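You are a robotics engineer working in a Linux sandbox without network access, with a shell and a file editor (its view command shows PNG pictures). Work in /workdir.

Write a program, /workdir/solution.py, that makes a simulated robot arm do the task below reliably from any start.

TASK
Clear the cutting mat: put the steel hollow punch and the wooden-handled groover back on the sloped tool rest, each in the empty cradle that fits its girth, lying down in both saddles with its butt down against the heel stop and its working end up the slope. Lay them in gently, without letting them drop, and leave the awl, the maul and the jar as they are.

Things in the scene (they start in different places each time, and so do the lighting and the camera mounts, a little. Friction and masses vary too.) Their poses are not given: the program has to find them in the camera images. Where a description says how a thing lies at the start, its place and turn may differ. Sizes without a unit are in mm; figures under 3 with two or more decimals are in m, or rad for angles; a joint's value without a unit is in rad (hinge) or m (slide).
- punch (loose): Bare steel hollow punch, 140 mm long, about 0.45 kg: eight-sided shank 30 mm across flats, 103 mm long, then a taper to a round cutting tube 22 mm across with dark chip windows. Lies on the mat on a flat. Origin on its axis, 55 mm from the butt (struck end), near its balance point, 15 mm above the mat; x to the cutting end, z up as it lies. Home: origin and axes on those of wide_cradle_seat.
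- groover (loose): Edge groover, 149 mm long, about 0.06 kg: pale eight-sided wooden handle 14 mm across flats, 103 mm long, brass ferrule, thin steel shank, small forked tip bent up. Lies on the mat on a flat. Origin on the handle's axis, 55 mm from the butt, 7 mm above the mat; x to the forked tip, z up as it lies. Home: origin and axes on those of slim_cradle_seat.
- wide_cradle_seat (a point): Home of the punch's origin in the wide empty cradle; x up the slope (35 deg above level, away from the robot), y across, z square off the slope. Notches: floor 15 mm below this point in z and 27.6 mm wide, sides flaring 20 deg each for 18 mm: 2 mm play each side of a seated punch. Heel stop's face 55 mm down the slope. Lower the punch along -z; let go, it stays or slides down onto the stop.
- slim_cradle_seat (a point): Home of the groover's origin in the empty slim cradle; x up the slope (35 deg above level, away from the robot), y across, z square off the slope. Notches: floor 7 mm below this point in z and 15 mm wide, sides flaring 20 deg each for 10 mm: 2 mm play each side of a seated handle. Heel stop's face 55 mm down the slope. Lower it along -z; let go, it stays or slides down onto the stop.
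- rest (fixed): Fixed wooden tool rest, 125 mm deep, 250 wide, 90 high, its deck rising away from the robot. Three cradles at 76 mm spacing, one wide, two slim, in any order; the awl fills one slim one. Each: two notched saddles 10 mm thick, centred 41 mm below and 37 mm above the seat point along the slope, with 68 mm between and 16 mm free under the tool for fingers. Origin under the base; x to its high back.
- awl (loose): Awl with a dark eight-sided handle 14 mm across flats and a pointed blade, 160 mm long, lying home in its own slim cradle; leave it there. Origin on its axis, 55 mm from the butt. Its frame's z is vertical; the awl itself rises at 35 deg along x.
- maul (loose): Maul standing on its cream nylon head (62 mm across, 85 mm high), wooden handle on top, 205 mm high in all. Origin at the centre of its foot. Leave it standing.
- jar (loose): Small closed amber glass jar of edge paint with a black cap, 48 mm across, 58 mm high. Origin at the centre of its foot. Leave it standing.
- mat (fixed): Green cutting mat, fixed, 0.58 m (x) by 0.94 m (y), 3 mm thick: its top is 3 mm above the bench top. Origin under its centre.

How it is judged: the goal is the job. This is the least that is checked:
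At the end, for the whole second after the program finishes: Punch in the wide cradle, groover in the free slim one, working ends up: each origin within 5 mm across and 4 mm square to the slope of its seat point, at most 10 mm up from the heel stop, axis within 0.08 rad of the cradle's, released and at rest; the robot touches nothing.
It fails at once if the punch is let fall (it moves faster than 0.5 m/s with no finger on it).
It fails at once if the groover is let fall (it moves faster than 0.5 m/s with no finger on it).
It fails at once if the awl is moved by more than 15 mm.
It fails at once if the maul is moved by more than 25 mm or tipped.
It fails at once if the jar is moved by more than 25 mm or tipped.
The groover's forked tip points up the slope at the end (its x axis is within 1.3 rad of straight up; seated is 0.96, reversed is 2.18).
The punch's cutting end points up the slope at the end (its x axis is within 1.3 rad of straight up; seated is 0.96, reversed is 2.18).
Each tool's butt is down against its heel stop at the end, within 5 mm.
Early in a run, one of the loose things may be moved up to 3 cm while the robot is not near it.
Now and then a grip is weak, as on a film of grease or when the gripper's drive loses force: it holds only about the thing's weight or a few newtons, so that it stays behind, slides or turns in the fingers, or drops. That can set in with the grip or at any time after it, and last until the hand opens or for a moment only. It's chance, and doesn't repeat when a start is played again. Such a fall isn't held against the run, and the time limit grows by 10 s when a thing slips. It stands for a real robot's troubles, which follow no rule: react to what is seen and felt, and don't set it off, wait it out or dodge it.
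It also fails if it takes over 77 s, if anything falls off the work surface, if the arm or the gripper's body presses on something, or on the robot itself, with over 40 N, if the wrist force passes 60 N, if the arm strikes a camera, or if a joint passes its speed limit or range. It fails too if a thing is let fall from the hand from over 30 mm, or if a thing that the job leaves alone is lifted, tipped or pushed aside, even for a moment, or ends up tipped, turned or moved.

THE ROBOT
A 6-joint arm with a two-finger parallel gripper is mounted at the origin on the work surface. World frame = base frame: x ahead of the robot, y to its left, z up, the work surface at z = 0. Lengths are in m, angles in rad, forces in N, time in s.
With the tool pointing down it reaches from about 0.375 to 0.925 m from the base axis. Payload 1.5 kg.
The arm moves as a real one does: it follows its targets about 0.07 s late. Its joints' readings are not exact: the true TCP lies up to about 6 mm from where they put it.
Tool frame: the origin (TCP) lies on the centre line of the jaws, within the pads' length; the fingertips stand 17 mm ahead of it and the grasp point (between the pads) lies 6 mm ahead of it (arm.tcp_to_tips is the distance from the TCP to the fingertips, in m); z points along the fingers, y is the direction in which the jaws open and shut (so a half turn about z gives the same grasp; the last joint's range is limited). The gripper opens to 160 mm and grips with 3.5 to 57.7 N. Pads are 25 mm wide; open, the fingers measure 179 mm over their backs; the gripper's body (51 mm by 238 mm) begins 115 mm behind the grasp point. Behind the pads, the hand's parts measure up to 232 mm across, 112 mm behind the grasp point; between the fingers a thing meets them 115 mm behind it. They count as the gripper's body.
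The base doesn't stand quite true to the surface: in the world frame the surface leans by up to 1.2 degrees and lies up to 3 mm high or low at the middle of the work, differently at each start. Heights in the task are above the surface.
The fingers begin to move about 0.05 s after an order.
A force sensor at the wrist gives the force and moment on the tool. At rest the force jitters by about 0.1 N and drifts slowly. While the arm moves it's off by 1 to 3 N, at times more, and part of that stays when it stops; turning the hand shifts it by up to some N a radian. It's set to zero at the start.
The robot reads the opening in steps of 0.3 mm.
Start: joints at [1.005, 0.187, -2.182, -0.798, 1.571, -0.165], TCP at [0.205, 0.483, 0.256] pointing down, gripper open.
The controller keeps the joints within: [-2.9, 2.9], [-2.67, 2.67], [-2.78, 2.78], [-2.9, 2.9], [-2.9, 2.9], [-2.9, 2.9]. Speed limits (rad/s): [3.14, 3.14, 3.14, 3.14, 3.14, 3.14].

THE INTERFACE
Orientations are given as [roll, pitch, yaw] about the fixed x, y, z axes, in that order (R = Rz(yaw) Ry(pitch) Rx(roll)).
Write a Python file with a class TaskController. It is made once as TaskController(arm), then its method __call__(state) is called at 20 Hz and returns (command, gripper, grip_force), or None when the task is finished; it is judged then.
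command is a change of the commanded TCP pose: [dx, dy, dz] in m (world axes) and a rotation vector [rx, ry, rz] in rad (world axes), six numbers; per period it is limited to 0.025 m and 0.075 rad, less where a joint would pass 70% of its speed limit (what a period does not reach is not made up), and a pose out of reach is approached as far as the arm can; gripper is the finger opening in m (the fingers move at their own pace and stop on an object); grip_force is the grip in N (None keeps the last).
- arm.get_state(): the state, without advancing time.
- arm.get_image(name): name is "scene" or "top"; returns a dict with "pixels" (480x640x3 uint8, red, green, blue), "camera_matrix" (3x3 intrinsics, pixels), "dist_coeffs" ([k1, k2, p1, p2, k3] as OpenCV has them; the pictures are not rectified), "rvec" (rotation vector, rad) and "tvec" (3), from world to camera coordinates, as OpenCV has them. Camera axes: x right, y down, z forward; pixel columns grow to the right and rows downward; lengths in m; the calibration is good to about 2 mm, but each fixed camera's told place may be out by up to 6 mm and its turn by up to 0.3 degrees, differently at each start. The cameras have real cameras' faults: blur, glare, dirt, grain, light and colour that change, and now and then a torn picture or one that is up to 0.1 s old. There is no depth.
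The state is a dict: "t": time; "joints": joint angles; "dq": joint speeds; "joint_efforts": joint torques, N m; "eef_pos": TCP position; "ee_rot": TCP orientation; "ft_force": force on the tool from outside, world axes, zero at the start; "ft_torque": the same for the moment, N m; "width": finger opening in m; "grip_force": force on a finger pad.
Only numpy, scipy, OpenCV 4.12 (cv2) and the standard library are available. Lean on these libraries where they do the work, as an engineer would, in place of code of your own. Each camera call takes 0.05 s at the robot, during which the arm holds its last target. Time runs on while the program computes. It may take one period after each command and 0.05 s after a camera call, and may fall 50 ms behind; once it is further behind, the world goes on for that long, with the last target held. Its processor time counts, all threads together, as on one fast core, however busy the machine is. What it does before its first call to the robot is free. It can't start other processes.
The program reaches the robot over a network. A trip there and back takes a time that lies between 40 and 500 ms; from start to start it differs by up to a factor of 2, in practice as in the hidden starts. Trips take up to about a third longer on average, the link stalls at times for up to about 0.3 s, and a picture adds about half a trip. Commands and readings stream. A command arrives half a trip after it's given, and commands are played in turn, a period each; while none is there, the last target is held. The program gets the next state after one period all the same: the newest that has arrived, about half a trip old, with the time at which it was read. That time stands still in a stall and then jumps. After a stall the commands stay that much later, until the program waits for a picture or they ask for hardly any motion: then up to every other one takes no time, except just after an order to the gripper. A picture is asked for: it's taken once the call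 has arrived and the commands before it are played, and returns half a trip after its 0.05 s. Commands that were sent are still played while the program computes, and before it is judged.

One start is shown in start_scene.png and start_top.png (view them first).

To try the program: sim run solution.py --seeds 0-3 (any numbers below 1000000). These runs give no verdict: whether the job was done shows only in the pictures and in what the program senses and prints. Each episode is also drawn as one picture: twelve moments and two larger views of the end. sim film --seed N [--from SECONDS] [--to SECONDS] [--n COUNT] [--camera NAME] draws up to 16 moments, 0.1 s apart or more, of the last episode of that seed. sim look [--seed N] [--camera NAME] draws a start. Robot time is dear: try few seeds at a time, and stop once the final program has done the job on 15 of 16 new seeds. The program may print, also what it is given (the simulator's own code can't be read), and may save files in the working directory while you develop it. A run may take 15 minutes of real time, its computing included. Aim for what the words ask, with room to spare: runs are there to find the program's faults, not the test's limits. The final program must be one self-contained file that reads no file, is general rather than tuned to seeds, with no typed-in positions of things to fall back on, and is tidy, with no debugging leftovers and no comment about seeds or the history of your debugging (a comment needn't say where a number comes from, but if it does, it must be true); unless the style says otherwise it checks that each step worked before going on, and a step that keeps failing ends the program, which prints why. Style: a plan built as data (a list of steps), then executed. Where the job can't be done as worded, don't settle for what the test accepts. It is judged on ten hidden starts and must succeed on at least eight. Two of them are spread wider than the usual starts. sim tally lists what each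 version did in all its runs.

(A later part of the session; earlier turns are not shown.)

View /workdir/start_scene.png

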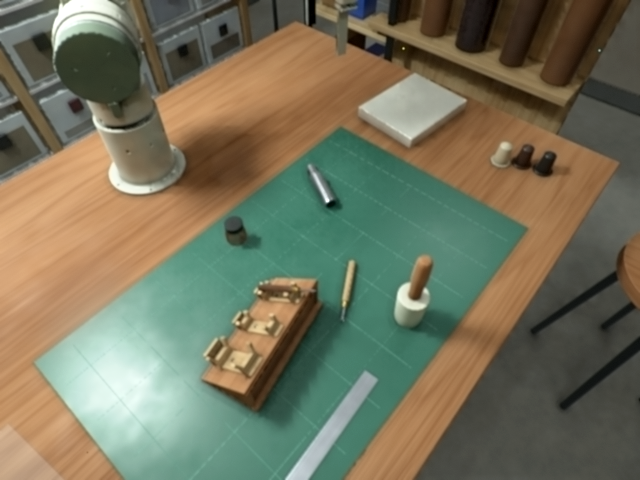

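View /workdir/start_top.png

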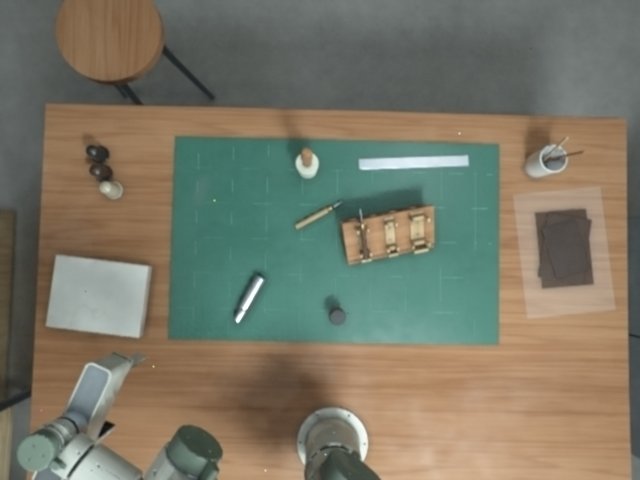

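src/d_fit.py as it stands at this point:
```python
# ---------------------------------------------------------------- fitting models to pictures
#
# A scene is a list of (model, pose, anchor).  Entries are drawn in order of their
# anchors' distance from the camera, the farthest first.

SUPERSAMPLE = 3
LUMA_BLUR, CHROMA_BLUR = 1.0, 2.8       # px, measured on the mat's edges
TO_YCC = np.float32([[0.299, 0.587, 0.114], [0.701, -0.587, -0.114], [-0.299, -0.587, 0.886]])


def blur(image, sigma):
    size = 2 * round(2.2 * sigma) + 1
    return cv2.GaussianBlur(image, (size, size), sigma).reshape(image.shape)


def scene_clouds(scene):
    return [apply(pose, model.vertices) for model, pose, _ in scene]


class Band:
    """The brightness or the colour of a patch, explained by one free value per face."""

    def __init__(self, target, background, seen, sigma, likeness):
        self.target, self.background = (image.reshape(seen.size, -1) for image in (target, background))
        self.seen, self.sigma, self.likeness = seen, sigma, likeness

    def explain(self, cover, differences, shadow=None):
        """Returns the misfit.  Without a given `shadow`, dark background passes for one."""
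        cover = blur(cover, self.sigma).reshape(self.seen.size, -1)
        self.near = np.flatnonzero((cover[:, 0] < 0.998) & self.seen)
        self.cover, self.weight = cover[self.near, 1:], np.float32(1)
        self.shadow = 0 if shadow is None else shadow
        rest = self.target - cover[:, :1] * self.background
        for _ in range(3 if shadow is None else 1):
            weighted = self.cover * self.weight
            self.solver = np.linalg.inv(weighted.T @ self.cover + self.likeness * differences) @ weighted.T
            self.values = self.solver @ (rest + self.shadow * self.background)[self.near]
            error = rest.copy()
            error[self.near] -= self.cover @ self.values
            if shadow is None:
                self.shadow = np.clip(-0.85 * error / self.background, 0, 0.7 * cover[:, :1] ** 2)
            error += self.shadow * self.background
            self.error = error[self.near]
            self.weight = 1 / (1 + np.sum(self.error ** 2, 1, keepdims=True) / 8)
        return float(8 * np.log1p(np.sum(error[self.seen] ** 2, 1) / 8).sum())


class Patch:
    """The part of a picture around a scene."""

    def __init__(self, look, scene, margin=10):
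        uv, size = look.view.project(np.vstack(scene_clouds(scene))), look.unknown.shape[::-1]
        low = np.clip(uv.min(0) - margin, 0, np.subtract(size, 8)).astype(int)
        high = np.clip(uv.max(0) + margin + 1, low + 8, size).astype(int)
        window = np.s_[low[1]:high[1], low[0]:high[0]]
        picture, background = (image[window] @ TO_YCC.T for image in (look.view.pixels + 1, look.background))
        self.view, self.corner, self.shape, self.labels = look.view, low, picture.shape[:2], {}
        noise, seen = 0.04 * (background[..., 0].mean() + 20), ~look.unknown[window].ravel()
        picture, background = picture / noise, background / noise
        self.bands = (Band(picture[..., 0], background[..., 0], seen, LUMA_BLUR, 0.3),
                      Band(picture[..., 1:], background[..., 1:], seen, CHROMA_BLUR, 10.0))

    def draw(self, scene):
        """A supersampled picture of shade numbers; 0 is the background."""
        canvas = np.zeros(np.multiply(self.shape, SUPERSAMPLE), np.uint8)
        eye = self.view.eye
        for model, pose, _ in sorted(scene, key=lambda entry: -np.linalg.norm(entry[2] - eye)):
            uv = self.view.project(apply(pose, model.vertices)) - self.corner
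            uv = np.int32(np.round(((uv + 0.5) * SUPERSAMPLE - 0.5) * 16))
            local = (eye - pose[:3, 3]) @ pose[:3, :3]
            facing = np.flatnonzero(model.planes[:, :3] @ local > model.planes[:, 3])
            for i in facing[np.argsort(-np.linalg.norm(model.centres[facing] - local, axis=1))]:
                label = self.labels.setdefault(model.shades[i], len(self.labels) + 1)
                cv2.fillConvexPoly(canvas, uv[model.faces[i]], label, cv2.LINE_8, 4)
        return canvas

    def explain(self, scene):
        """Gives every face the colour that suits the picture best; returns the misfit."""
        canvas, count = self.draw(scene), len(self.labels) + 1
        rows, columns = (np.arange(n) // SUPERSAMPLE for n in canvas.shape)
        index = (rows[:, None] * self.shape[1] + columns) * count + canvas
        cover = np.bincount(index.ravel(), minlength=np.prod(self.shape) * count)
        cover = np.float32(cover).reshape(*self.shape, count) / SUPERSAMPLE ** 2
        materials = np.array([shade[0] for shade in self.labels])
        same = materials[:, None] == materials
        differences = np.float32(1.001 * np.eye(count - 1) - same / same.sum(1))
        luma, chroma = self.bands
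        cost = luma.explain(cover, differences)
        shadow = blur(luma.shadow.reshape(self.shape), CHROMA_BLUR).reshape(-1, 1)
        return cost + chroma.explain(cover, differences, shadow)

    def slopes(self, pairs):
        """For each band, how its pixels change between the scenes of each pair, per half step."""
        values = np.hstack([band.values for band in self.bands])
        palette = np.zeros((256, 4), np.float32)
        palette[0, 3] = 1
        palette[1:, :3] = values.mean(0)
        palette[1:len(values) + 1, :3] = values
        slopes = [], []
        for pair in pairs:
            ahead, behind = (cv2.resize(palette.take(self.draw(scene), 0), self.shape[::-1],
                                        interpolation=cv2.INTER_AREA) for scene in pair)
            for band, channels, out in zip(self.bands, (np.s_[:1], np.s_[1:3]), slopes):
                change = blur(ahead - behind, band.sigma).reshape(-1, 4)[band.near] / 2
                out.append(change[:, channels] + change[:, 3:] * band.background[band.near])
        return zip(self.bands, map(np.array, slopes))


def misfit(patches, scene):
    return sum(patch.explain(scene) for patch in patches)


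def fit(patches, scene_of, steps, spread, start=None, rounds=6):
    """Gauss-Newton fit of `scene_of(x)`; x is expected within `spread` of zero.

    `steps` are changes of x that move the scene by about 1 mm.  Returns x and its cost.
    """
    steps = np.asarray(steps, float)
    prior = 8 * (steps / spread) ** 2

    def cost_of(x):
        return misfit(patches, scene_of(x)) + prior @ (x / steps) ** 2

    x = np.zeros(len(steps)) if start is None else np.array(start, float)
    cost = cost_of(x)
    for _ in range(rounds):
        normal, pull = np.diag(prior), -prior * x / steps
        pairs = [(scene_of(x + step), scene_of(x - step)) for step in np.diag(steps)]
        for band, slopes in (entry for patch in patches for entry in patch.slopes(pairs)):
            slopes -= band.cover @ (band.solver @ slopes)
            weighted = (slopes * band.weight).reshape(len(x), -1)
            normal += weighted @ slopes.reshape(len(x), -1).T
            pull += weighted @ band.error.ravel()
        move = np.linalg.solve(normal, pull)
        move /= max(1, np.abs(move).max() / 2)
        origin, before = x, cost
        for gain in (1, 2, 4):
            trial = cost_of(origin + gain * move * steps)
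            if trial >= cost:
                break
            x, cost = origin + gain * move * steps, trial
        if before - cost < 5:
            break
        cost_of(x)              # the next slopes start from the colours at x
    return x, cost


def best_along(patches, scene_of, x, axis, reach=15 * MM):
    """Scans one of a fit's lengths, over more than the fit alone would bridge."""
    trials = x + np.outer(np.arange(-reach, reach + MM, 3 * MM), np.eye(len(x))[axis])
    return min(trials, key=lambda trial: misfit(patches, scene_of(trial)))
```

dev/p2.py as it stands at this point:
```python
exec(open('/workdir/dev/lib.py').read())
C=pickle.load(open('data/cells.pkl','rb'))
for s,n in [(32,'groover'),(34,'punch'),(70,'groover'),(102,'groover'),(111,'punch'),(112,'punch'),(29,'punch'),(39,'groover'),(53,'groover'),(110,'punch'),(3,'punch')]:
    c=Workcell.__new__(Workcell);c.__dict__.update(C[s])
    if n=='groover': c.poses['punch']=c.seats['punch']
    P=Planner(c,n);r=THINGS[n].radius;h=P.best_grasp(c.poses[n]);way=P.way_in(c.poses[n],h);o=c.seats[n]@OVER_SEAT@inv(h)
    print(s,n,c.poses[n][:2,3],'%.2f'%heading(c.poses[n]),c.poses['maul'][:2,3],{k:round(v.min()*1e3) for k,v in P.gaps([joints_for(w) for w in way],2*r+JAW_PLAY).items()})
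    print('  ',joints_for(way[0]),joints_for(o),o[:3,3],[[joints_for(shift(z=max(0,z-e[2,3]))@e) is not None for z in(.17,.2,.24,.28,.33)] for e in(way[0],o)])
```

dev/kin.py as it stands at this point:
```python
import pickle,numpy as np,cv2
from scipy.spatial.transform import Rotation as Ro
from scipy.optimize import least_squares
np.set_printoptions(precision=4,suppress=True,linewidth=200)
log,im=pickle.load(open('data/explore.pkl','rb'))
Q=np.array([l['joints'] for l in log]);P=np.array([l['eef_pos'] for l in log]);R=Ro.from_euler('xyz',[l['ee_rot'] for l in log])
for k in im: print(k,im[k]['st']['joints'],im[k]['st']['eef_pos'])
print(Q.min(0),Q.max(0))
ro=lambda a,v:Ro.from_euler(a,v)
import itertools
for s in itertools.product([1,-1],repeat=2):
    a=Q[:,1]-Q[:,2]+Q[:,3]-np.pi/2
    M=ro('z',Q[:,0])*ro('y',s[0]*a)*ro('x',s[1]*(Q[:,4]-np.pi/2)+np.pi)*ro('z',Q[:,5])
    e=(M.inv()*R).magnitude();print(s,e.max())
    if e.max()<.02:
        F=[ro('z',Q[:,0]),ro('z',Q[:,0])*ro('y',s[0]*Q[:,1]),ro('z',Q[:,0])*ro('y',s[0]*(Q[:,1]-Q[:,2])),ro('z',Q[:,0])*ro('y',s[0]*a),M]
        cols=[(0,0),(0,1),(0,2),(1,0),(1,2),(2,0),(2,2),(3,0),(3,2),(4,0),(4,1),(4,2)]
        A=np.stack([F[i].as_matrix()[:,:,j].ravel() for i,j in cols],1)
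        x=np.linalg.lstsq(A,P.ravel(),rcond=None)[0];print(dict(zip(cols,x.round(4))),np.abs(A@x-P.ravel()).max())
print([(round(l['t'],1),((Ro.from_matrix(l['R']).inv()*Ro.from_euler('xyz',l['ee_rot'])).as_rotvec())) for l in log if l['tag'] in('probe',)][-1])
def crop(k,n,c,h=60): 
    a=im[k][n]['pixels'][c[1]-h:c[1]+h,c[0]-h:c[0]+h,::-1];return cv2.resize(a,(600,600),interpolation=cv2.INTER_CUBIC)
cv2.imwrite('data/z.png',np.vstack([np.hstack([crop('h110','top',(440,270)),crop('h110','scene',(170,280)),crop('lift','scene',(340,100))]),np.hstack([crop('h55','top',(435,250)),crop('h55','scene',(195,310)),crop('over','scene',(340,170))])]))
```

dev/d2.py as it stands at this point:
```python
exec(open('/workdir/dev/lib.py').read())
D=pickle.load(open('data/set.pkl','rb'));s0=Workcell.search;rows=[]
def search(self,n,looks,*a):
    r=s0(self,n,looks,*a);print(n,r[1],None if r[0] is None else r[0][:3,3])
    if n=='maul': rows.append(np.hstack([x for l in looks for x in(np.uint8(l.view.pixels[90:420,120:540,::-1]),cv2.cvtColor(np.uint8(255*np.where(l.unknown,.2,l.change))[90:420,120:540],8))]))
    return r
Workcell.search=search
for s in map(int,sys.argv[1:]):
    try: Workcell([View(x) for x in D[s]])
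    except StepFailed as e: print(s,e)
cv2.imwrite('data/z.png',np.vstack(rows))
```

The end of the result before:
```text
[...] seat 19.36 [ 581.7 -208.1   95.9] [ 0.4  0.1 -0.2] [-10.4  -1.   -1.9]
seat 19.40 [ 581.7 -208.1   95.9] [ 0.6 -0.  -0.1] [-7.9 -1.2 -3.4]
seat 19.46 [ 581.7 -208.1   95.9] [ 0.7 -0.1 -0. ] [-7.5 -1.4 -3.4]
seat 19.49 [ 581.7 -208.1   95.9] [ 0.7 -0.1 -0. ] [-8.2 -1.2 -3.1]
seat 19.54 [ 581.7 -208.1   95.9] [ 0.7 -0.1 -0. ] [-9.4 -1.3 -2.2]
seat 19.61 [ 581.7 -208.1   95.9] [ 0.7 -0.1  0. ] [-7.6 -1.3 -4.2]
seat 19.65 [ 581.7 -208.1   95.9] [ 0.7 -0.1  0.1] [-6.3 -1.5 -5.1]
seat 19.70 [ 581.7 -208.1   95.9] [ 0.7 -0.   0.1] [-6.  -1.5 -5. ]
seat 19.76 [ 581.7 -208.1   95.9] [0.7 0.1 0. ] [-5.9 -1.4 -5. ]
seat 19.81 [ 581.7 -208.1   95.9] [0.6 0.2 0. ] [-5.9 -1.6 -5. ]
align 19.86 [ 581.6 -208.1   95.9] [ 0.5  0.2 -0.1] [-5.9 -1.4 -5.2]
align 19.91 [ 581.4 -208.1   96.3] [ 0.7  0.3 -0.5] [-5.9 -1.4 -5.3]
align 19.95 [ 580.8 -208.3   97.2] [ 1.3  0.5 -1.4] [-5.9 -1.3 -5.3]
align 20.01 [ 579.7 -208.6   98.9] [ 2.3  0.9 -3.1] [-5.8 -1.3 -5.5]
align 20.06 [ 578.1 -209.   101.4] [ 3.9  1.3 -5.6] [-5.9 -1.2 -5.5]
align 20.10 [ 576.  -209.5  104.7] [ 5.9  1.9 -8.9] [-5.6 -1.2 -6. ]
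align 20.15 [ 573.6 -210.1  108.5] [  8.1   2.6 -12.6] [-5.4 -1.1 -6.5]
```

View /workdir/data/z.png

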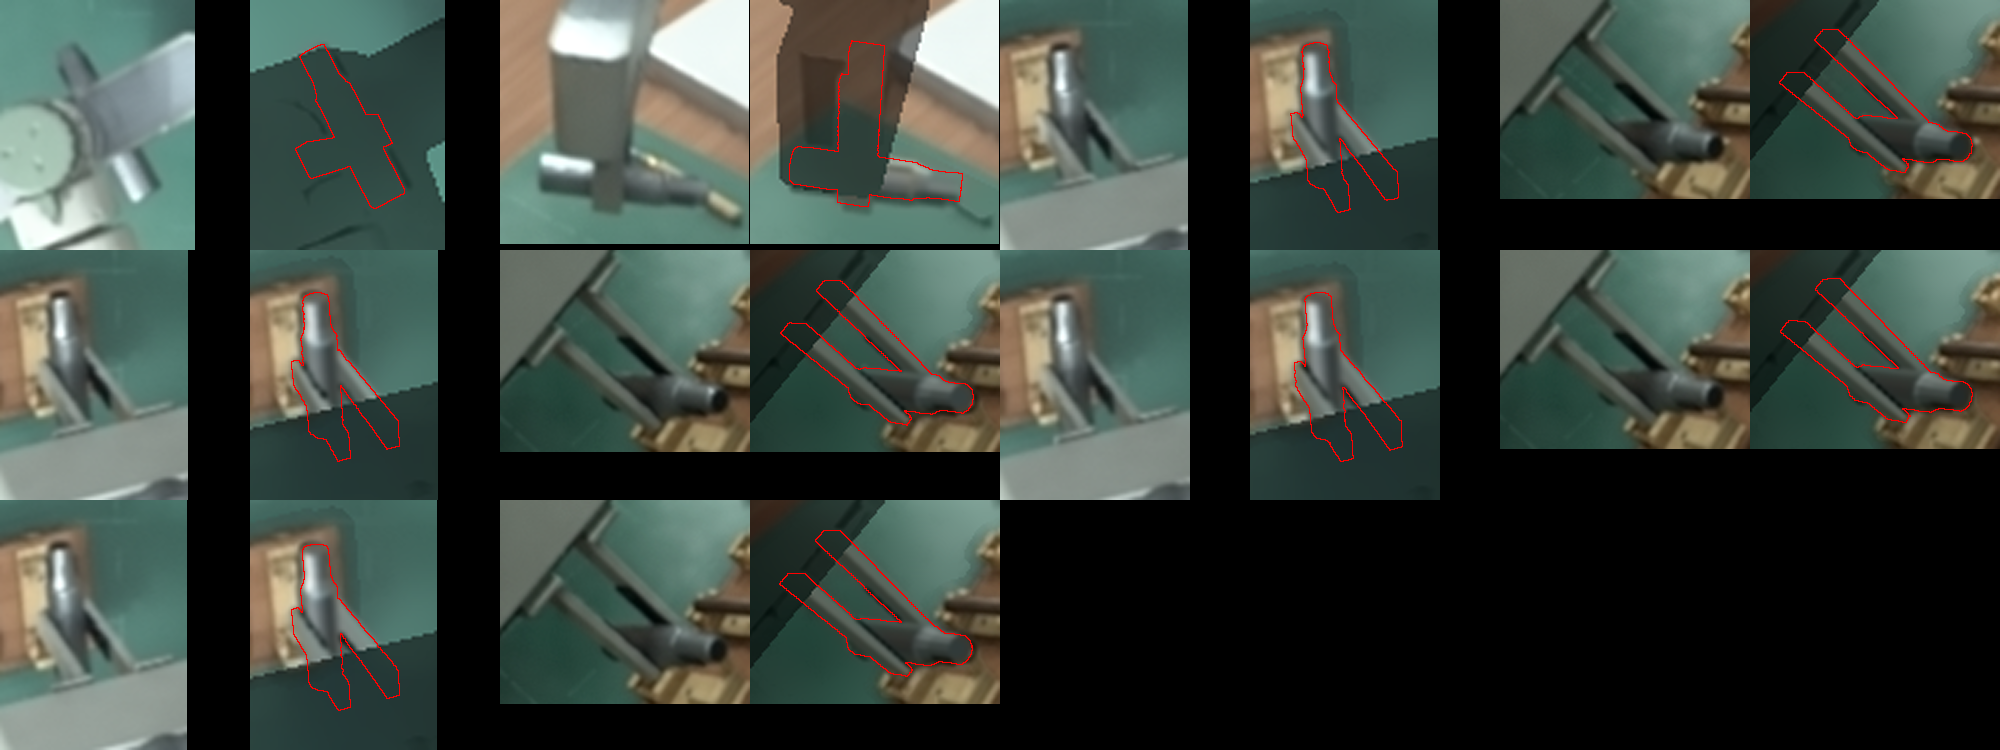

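```bash
cd /workdir; export OPENBLAS_NUM_THREADS=1; python3 - <<'E'
s=open('src/d_fit.py').read()
a=s.index("class Band");b=s.index("class Patch")
s=s[:a]+'''class Band:
    """The brightness or the colour of a patch, explained by one free value per face."""

    def __init__(self, target, background, seen, sigma, likeness):
        self.target, self.background = (image.reshape(seen.size, -1) for image in (target, background))
        self.seen, self.sigma, self.likeness = seen, sigma, likeness

    def shade(self, error, uncovered, relief):
        """The share of the background's light that shadow may have taken, to explain `error`."""
        return np.clip(-relief * error / self.background, 0, 0.7 * uncovered ** 2)

    def explain(self, cover, differences, relief=0.0, shadow=0.0):
        """Solves for the faces' values and, given some `relief`, the shadows; returns the misfit."""
        cover = blur(cover, self.sigma).reshape(self.seen.size, -1)
        self.near = np.flatnonzero((cover[:, 0] < 0.998) & self.seen)
        self.cover, self.weight, self.shadow = cover[self.near, 1:], np.float32(1), shadow
        rest = self.target - cover[:, :1] * self.background
        for _ in range(3 if relief else 1):
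            weighted = self.cover * self.weight
            self.solver = np.linalg.inv(weighted.T @ self.cover + self.likeness * differences) @ weighted.T
            self.values = self.solver @ (rest + self.shadow * self.background)[self.near]
            error = rest.copy()
            error[self.near] -= self.cover @ self.values
            if relief:
                self.shadow = self.shade(error, cover[:, :1], relief)
            error += self.shadow * self.background
            self.error = error[self.near]
            self.weight = 1 / (1 + np.sum(self.error ** 2, 1, keepdims=True) / 8)
        return float(8 * np.log1p(np.sum(error[self.seen] ** 2, 1) / 8).sum())

    def unexplained(self, faces, uncovered):
        """What is left of the band by a sharp drawing, and how much background shows."""
        faces, uncovered = (blur(image, self.sigma).reshape(self.seen.size, -1) for image in (faces, uncovered))
        return self.target - faces - uncovered * self.background, uncovered


'''+s[b:]
s=s.replace('''    """The part of a picture around a scene."""

    def __init__(self, look, scene, margin=10):
''','''    """The part of a picture around a scene; `relief` is how far dark background passes for shadow."""

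    def __init__(self, look, scene, margin=10, relief=0.85):
        self.relief = relief
''')
s=s.replace("luma.explain(cover, differences)","luma.explain(cover, differences, relief=self.relief)")
s=s.replace('''        shadow = blur(luma.shadow.reshape(self.shape), CHROMA_BLUR).reshape(-1, 1)
        return cost + chroma.explain(cover, differences, shadow)
''','''        return cost + chroma.explain(cover, differences, shadow=self.soften(luma.shadow))

    def soften(self, shadow):
        return blur(shadow.reshape(self.shape), CHROMA_BLUR).reshape(-1, 1)
''')
a=s.index("    def slopes");b=s.index("def misfit")
s=s[:a]+'''    def errors(self, scene):
        """Each band's errors for another scene drawn in the colours last found."""
        luma, chroma = self.bands
        values = np.hstack([luma.values, chroma.values])
        palette = np.zeros((256, 4), np.float32)
        palette[0, 3] = 1
        palette[1:, :3] = values.mean(0)
        palette[1:len(values) + 1, :3] = values
        image = cv2.resize(palette.take(self.draw(scene), 0), self.shape[::-1], interpolation=cv2.INTER_AREA)
        light, uncovered = luma.unexplained(image[..., 0], image[..., 3])
        colour, _ = chroma.unexplained(image[..., 1:3], image[..., 3])
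        shadow = luma.shade(light, uncovered, self.relief)
        return ((light + shadow * luma.background)[luma.near],
                (colour + self.soften(shadow) * chroma.background)[chroma.near])

    def slopes(self, pairs):
        """For each band, how its errors fall between the scenes of each pair, per half step."""
        falls = [[(b - a) / 2 for a, b in zip(self.errors(ahead), self.errors(behind))] for ahead, behind in pairs]
        return zip(self.bands, map(np.array, zip(*falls)))


'''+s[b:]
s=s.replace('''        for gain in (1, 2, 4):
            trial = cost_of(origin + gain * move * steps)
            if trial >= cost:
                break
            x, cost = origin + gain * move * steps, trial
''','''        for gain in (0.6, 1.4, 3):
            trial = cost_of(origin + gain * move * steps)
            if trial < cost:
                x, cost = origin + gain * move * steps, trial
            elif gain > 1:
                break
''')
open('src/d_fit.py','w').write(s)
E
cat > dev/fingerfit.py <<'E'
exec(open('/workdir/dev/lib.py').read())
G=dict(hw=12.5,hwt=12.5,inn=2,out0=10,out1=9.5,out2=7,pad=-47,knee=-10,tip=17,bz0=-109,bz1=-190,bx=25.5,by=119,cy=30,cx=10,cz=-104)
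def setg(G):
    def fm(side):
        ring=lambda z,i,o,h:[(-h,side*i,z),(h,side*i,z),(h,side*o,z),(-h,side*o,z)]
        return Model([("finger",ring(G['cz'],G['inn'],G['out0'],G['hw']),ring(G['pad'],G['inn'],G['out1'],G['hw'])),("pad",ring(G['pad'],0,G['out1'],G['hw']),ring(G['knee'],0,G['out1'],G['hw'])),("pad",ring(G['knee'],0,G['out1'],G['hw']),ring(G['tip'],0,G['out2'],G['hwt']))])
    for s in(-1,1): FINGERS[s]=fm(s)
def arm_clouds(q):
    h=arm_frames(q)[4];return [apply(h,corners((-.0255,-.119,-.19),(.0255,.119,-.109)))]
items=[]
for fn in sorted(glob.glob('data/run_*'))[:1]:
  L=load(fn);c=L['cell']
  for call in L['calls']:
    if call[0]=='inspect': looks,hand,st=looks_at(L,call);items.append((looks,hand,st))
log,im=pickle.load(open('data/explore.pkl','rb'))
for k in('h110','h55','lift'):
    st=im[k]['st'];vs=[View(im[k][n],p) for n,p in zip(('top','scene'),c.cameras)];items.append((c.looks(vs,arm_clouds(st['joints'])),arm_frames(st['joints'])[4],st))
held=Planner(c,'punch').grasp(0,0,0);keys=list(G)[:9];xs=[np.array([0,.002,.003,0,0,0]) for i in items]
def sc(x,hand,w):
    seen=shift(*x[:3])@hand;return finger_scene(seen,w)+[(THINGS['punch'].model,seen@held@turn(y=x[5])@shift(x=x[3],z=x[4]),seen[:3,3])]
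st6=[MM]*5+[.02];sp6=[.01,.01,.01,.01,.002,.02]
for it in range(4):
    res=[];rows=[]
    for j,(looks,hand,st) in enumerate(items):
        setg(G);ps=[Patch(l,sc(xs[j],hand,st['width']),14,.5) for l in looks]
        xs[j],cost=fit(ps,lambda x:sc(x,hand,st['width']),st6,sp6,xs[j],rounds=12)
        if it in(0,3): print(j,xs[j]*1e3,cost);rows.append(np.hstack([show(p,sc(xs[j],hand,st['width']),250) for p in ps]))
        def so(x):
            setg({**G,**{k:G[k]+d for k,d in zip(keys,x[6:])}});return sc(x,hand,st['width'])
        x,cost=fit(ps,so,st6+[1]*9,sp6+[2]*9,np.r_[xs[j],np.zeros(9)],rounds=10)
        if j not in(0,7): res.append(x[6:])
    G.update({k:G[k]+d for k,d in zip(keys,np.median(res,0))});print({k:(round(float(G[k]),1),round(float(s),1)) for k,s in zip(keys,np.std(res,0))})
cv2.imwrite('data/z.png',np.vstack([np.hstack(rows[i:i+2]) for i in range(0,len(rows),2)]))
ims=[]
for j in(0,1,5):
  for l in items[j][0]:
    a=cv2.resize(np.uint8(l.view.pixels[...,::-1]),None,fx=2,fy=2);fr=arm_frames(items[j][2]['joints'])
    for f,lo,hi in [(fr[4],(-.0255,-.119,-.19),(.0255,.119,-.109)),(fr[3],(-.03,-.03,-.04),(.03,.03,.07)),(fr[2],(-.045,-.04,-.04),(WRIST,.04,.04)),(fr[1],(-.05,-.14,-.06),(.05,-.04,FOREARM+.04)),(fr[0],(-.07,-.28,-.07),(.07,-.1,UPPER_ARM+.06))]:
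        cv2.polylines(a,[cv2.convexHull(np.int32(2*l.view.project(apply(f,corners(lo,hi))+xs[j][:3])+.5))],True,(0,0,255))
    ims.append(a[400:960,200:1100] if l is items[j][0][0] else a[0:560,0:900] if j==0 else a[150:710,0:900])
cv2.imwrite('data/z1.png',np.vstack([np.hstack(ims[i:i+2]) for i in(0,2,4)]))
print(c.seats['punch'],c.mat)
E
python3 dev/fingerfit.py
```

View /workdir/data/z.png

View /workdir/data/z1.png

```text
0 [  1.3    5.76   2.51  -5.46   1.33 -17.3 ] 12390.252017233719
1 [ 0.29  1.04  0.43 -1.9   3.29  4.74] 39037.525185835446
2 [ 0.19  1.24  0.77 -1.52  3.5  14.62] 36685.61371119032
3 [-0.05  1.22  0.51 -1.54  4.   29.26] 37548.28483567255
4 [-0.51  1.37 -0.57 -0.39  3.47 14.34] 36664.67094623917
5 [ 1.85  1.14 -2.49 -9.84  1.08 44.47] 28409.316452219497
6 [-0.25  0.63  0.91 -7.98 -2.16 23.25] 33976.98972897386
7 [  2.2    5.22   0.61 -13.69  -1.21   9.49] 11485.597973944372
{'hw': (8.9, 0.7), 'hwt': (8.4, 2.0), 'inn': (2.6, 0.1), 'out0': (8.6, 0.5), 'out1': (12.6, 0.3), 'out2': (8.2, 0.4), 'pad': (-40.8, 2.4), 'knee': (-19.2, 2.6), 'tip': (17.2, 0.7)}
{'hw': (9.0, 0.7), 'hwt': (7.8, 0.8), 'inn': (2.6, 0.1), 'out0': (9.3, 0.5), 'out1': (12.6, 0.2), 'out2': (8.1, 0.4), 'pad': (-36.5, 2.3), 'knee': (-24.4, 3.3), 'tip': (17.0, 0.7)}
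{'hw': (9.0, 0.4), 'hwt': (8.5, 0.9), 'inn': (2.6, 0.1), 'out0': (9.4, 0.3), 'out1': (12.6, 0.2), 'out2': (8.0, 0.3), 'pad': (-35.5, 1.3), 'knee': (-28.0, 1.7), 'tip': (17.1, 0.9)}
0 [  1.4    5.54   1.86  -7.67   1.76 -15.68] 13584.435519554962
1 [ 3.16  2.05  2.92 -5.98  1.49 -4.79] 33415.985741747056
2 [  1.89   1.76   3.97  -5.39  -0.71 -15.52] 31468.959166391007
3 [ 1.85  1.78  4.46 -5.45 -1.12 -8.49] 32305.563370713273
4 [ 2.57  1.97  4.33 -6.08 -0.56 -7.11] 31487.522710719182
5 [  3.31   1.69   2.72 -14.55  -2.52  48.07] 21544.120255510425
6 [  2.42   1.55   3.97 -12.03  -3.26  25.7 ] 27898.066133290202
7 [  2.41   5.38   0.8  -14.15  -1.47   3.53] 14906.299085207958
{'hw': (9.0, 0.0), 'hwt': (8.5, 0.0), 'inn': (2.6, 0.0), 'out0': (9.4, 0.0), 'out1': (12.6, 0.0), 'out2': (8.0, 0.0), 'pad': (-35.5, 0.0), 'knee': (-28.0, 0.0), 'tip': (17.1, 0.0)}
[[ 0.81 -0.22 -0.54  0.58]
 [ 0.18  0.98 -0.13 -0.21]
 [ 0.56  0.01  0.83  0.09]
 [ 0.    0.    0.    1.  ]] [[ 1.   -0.    0.02  0.57]
 [ 0.    1.   -0.    0.  ]
 [-0.02  0.    1.    0.  ]
 [ 0.    0.    0.    1.  ]]
```

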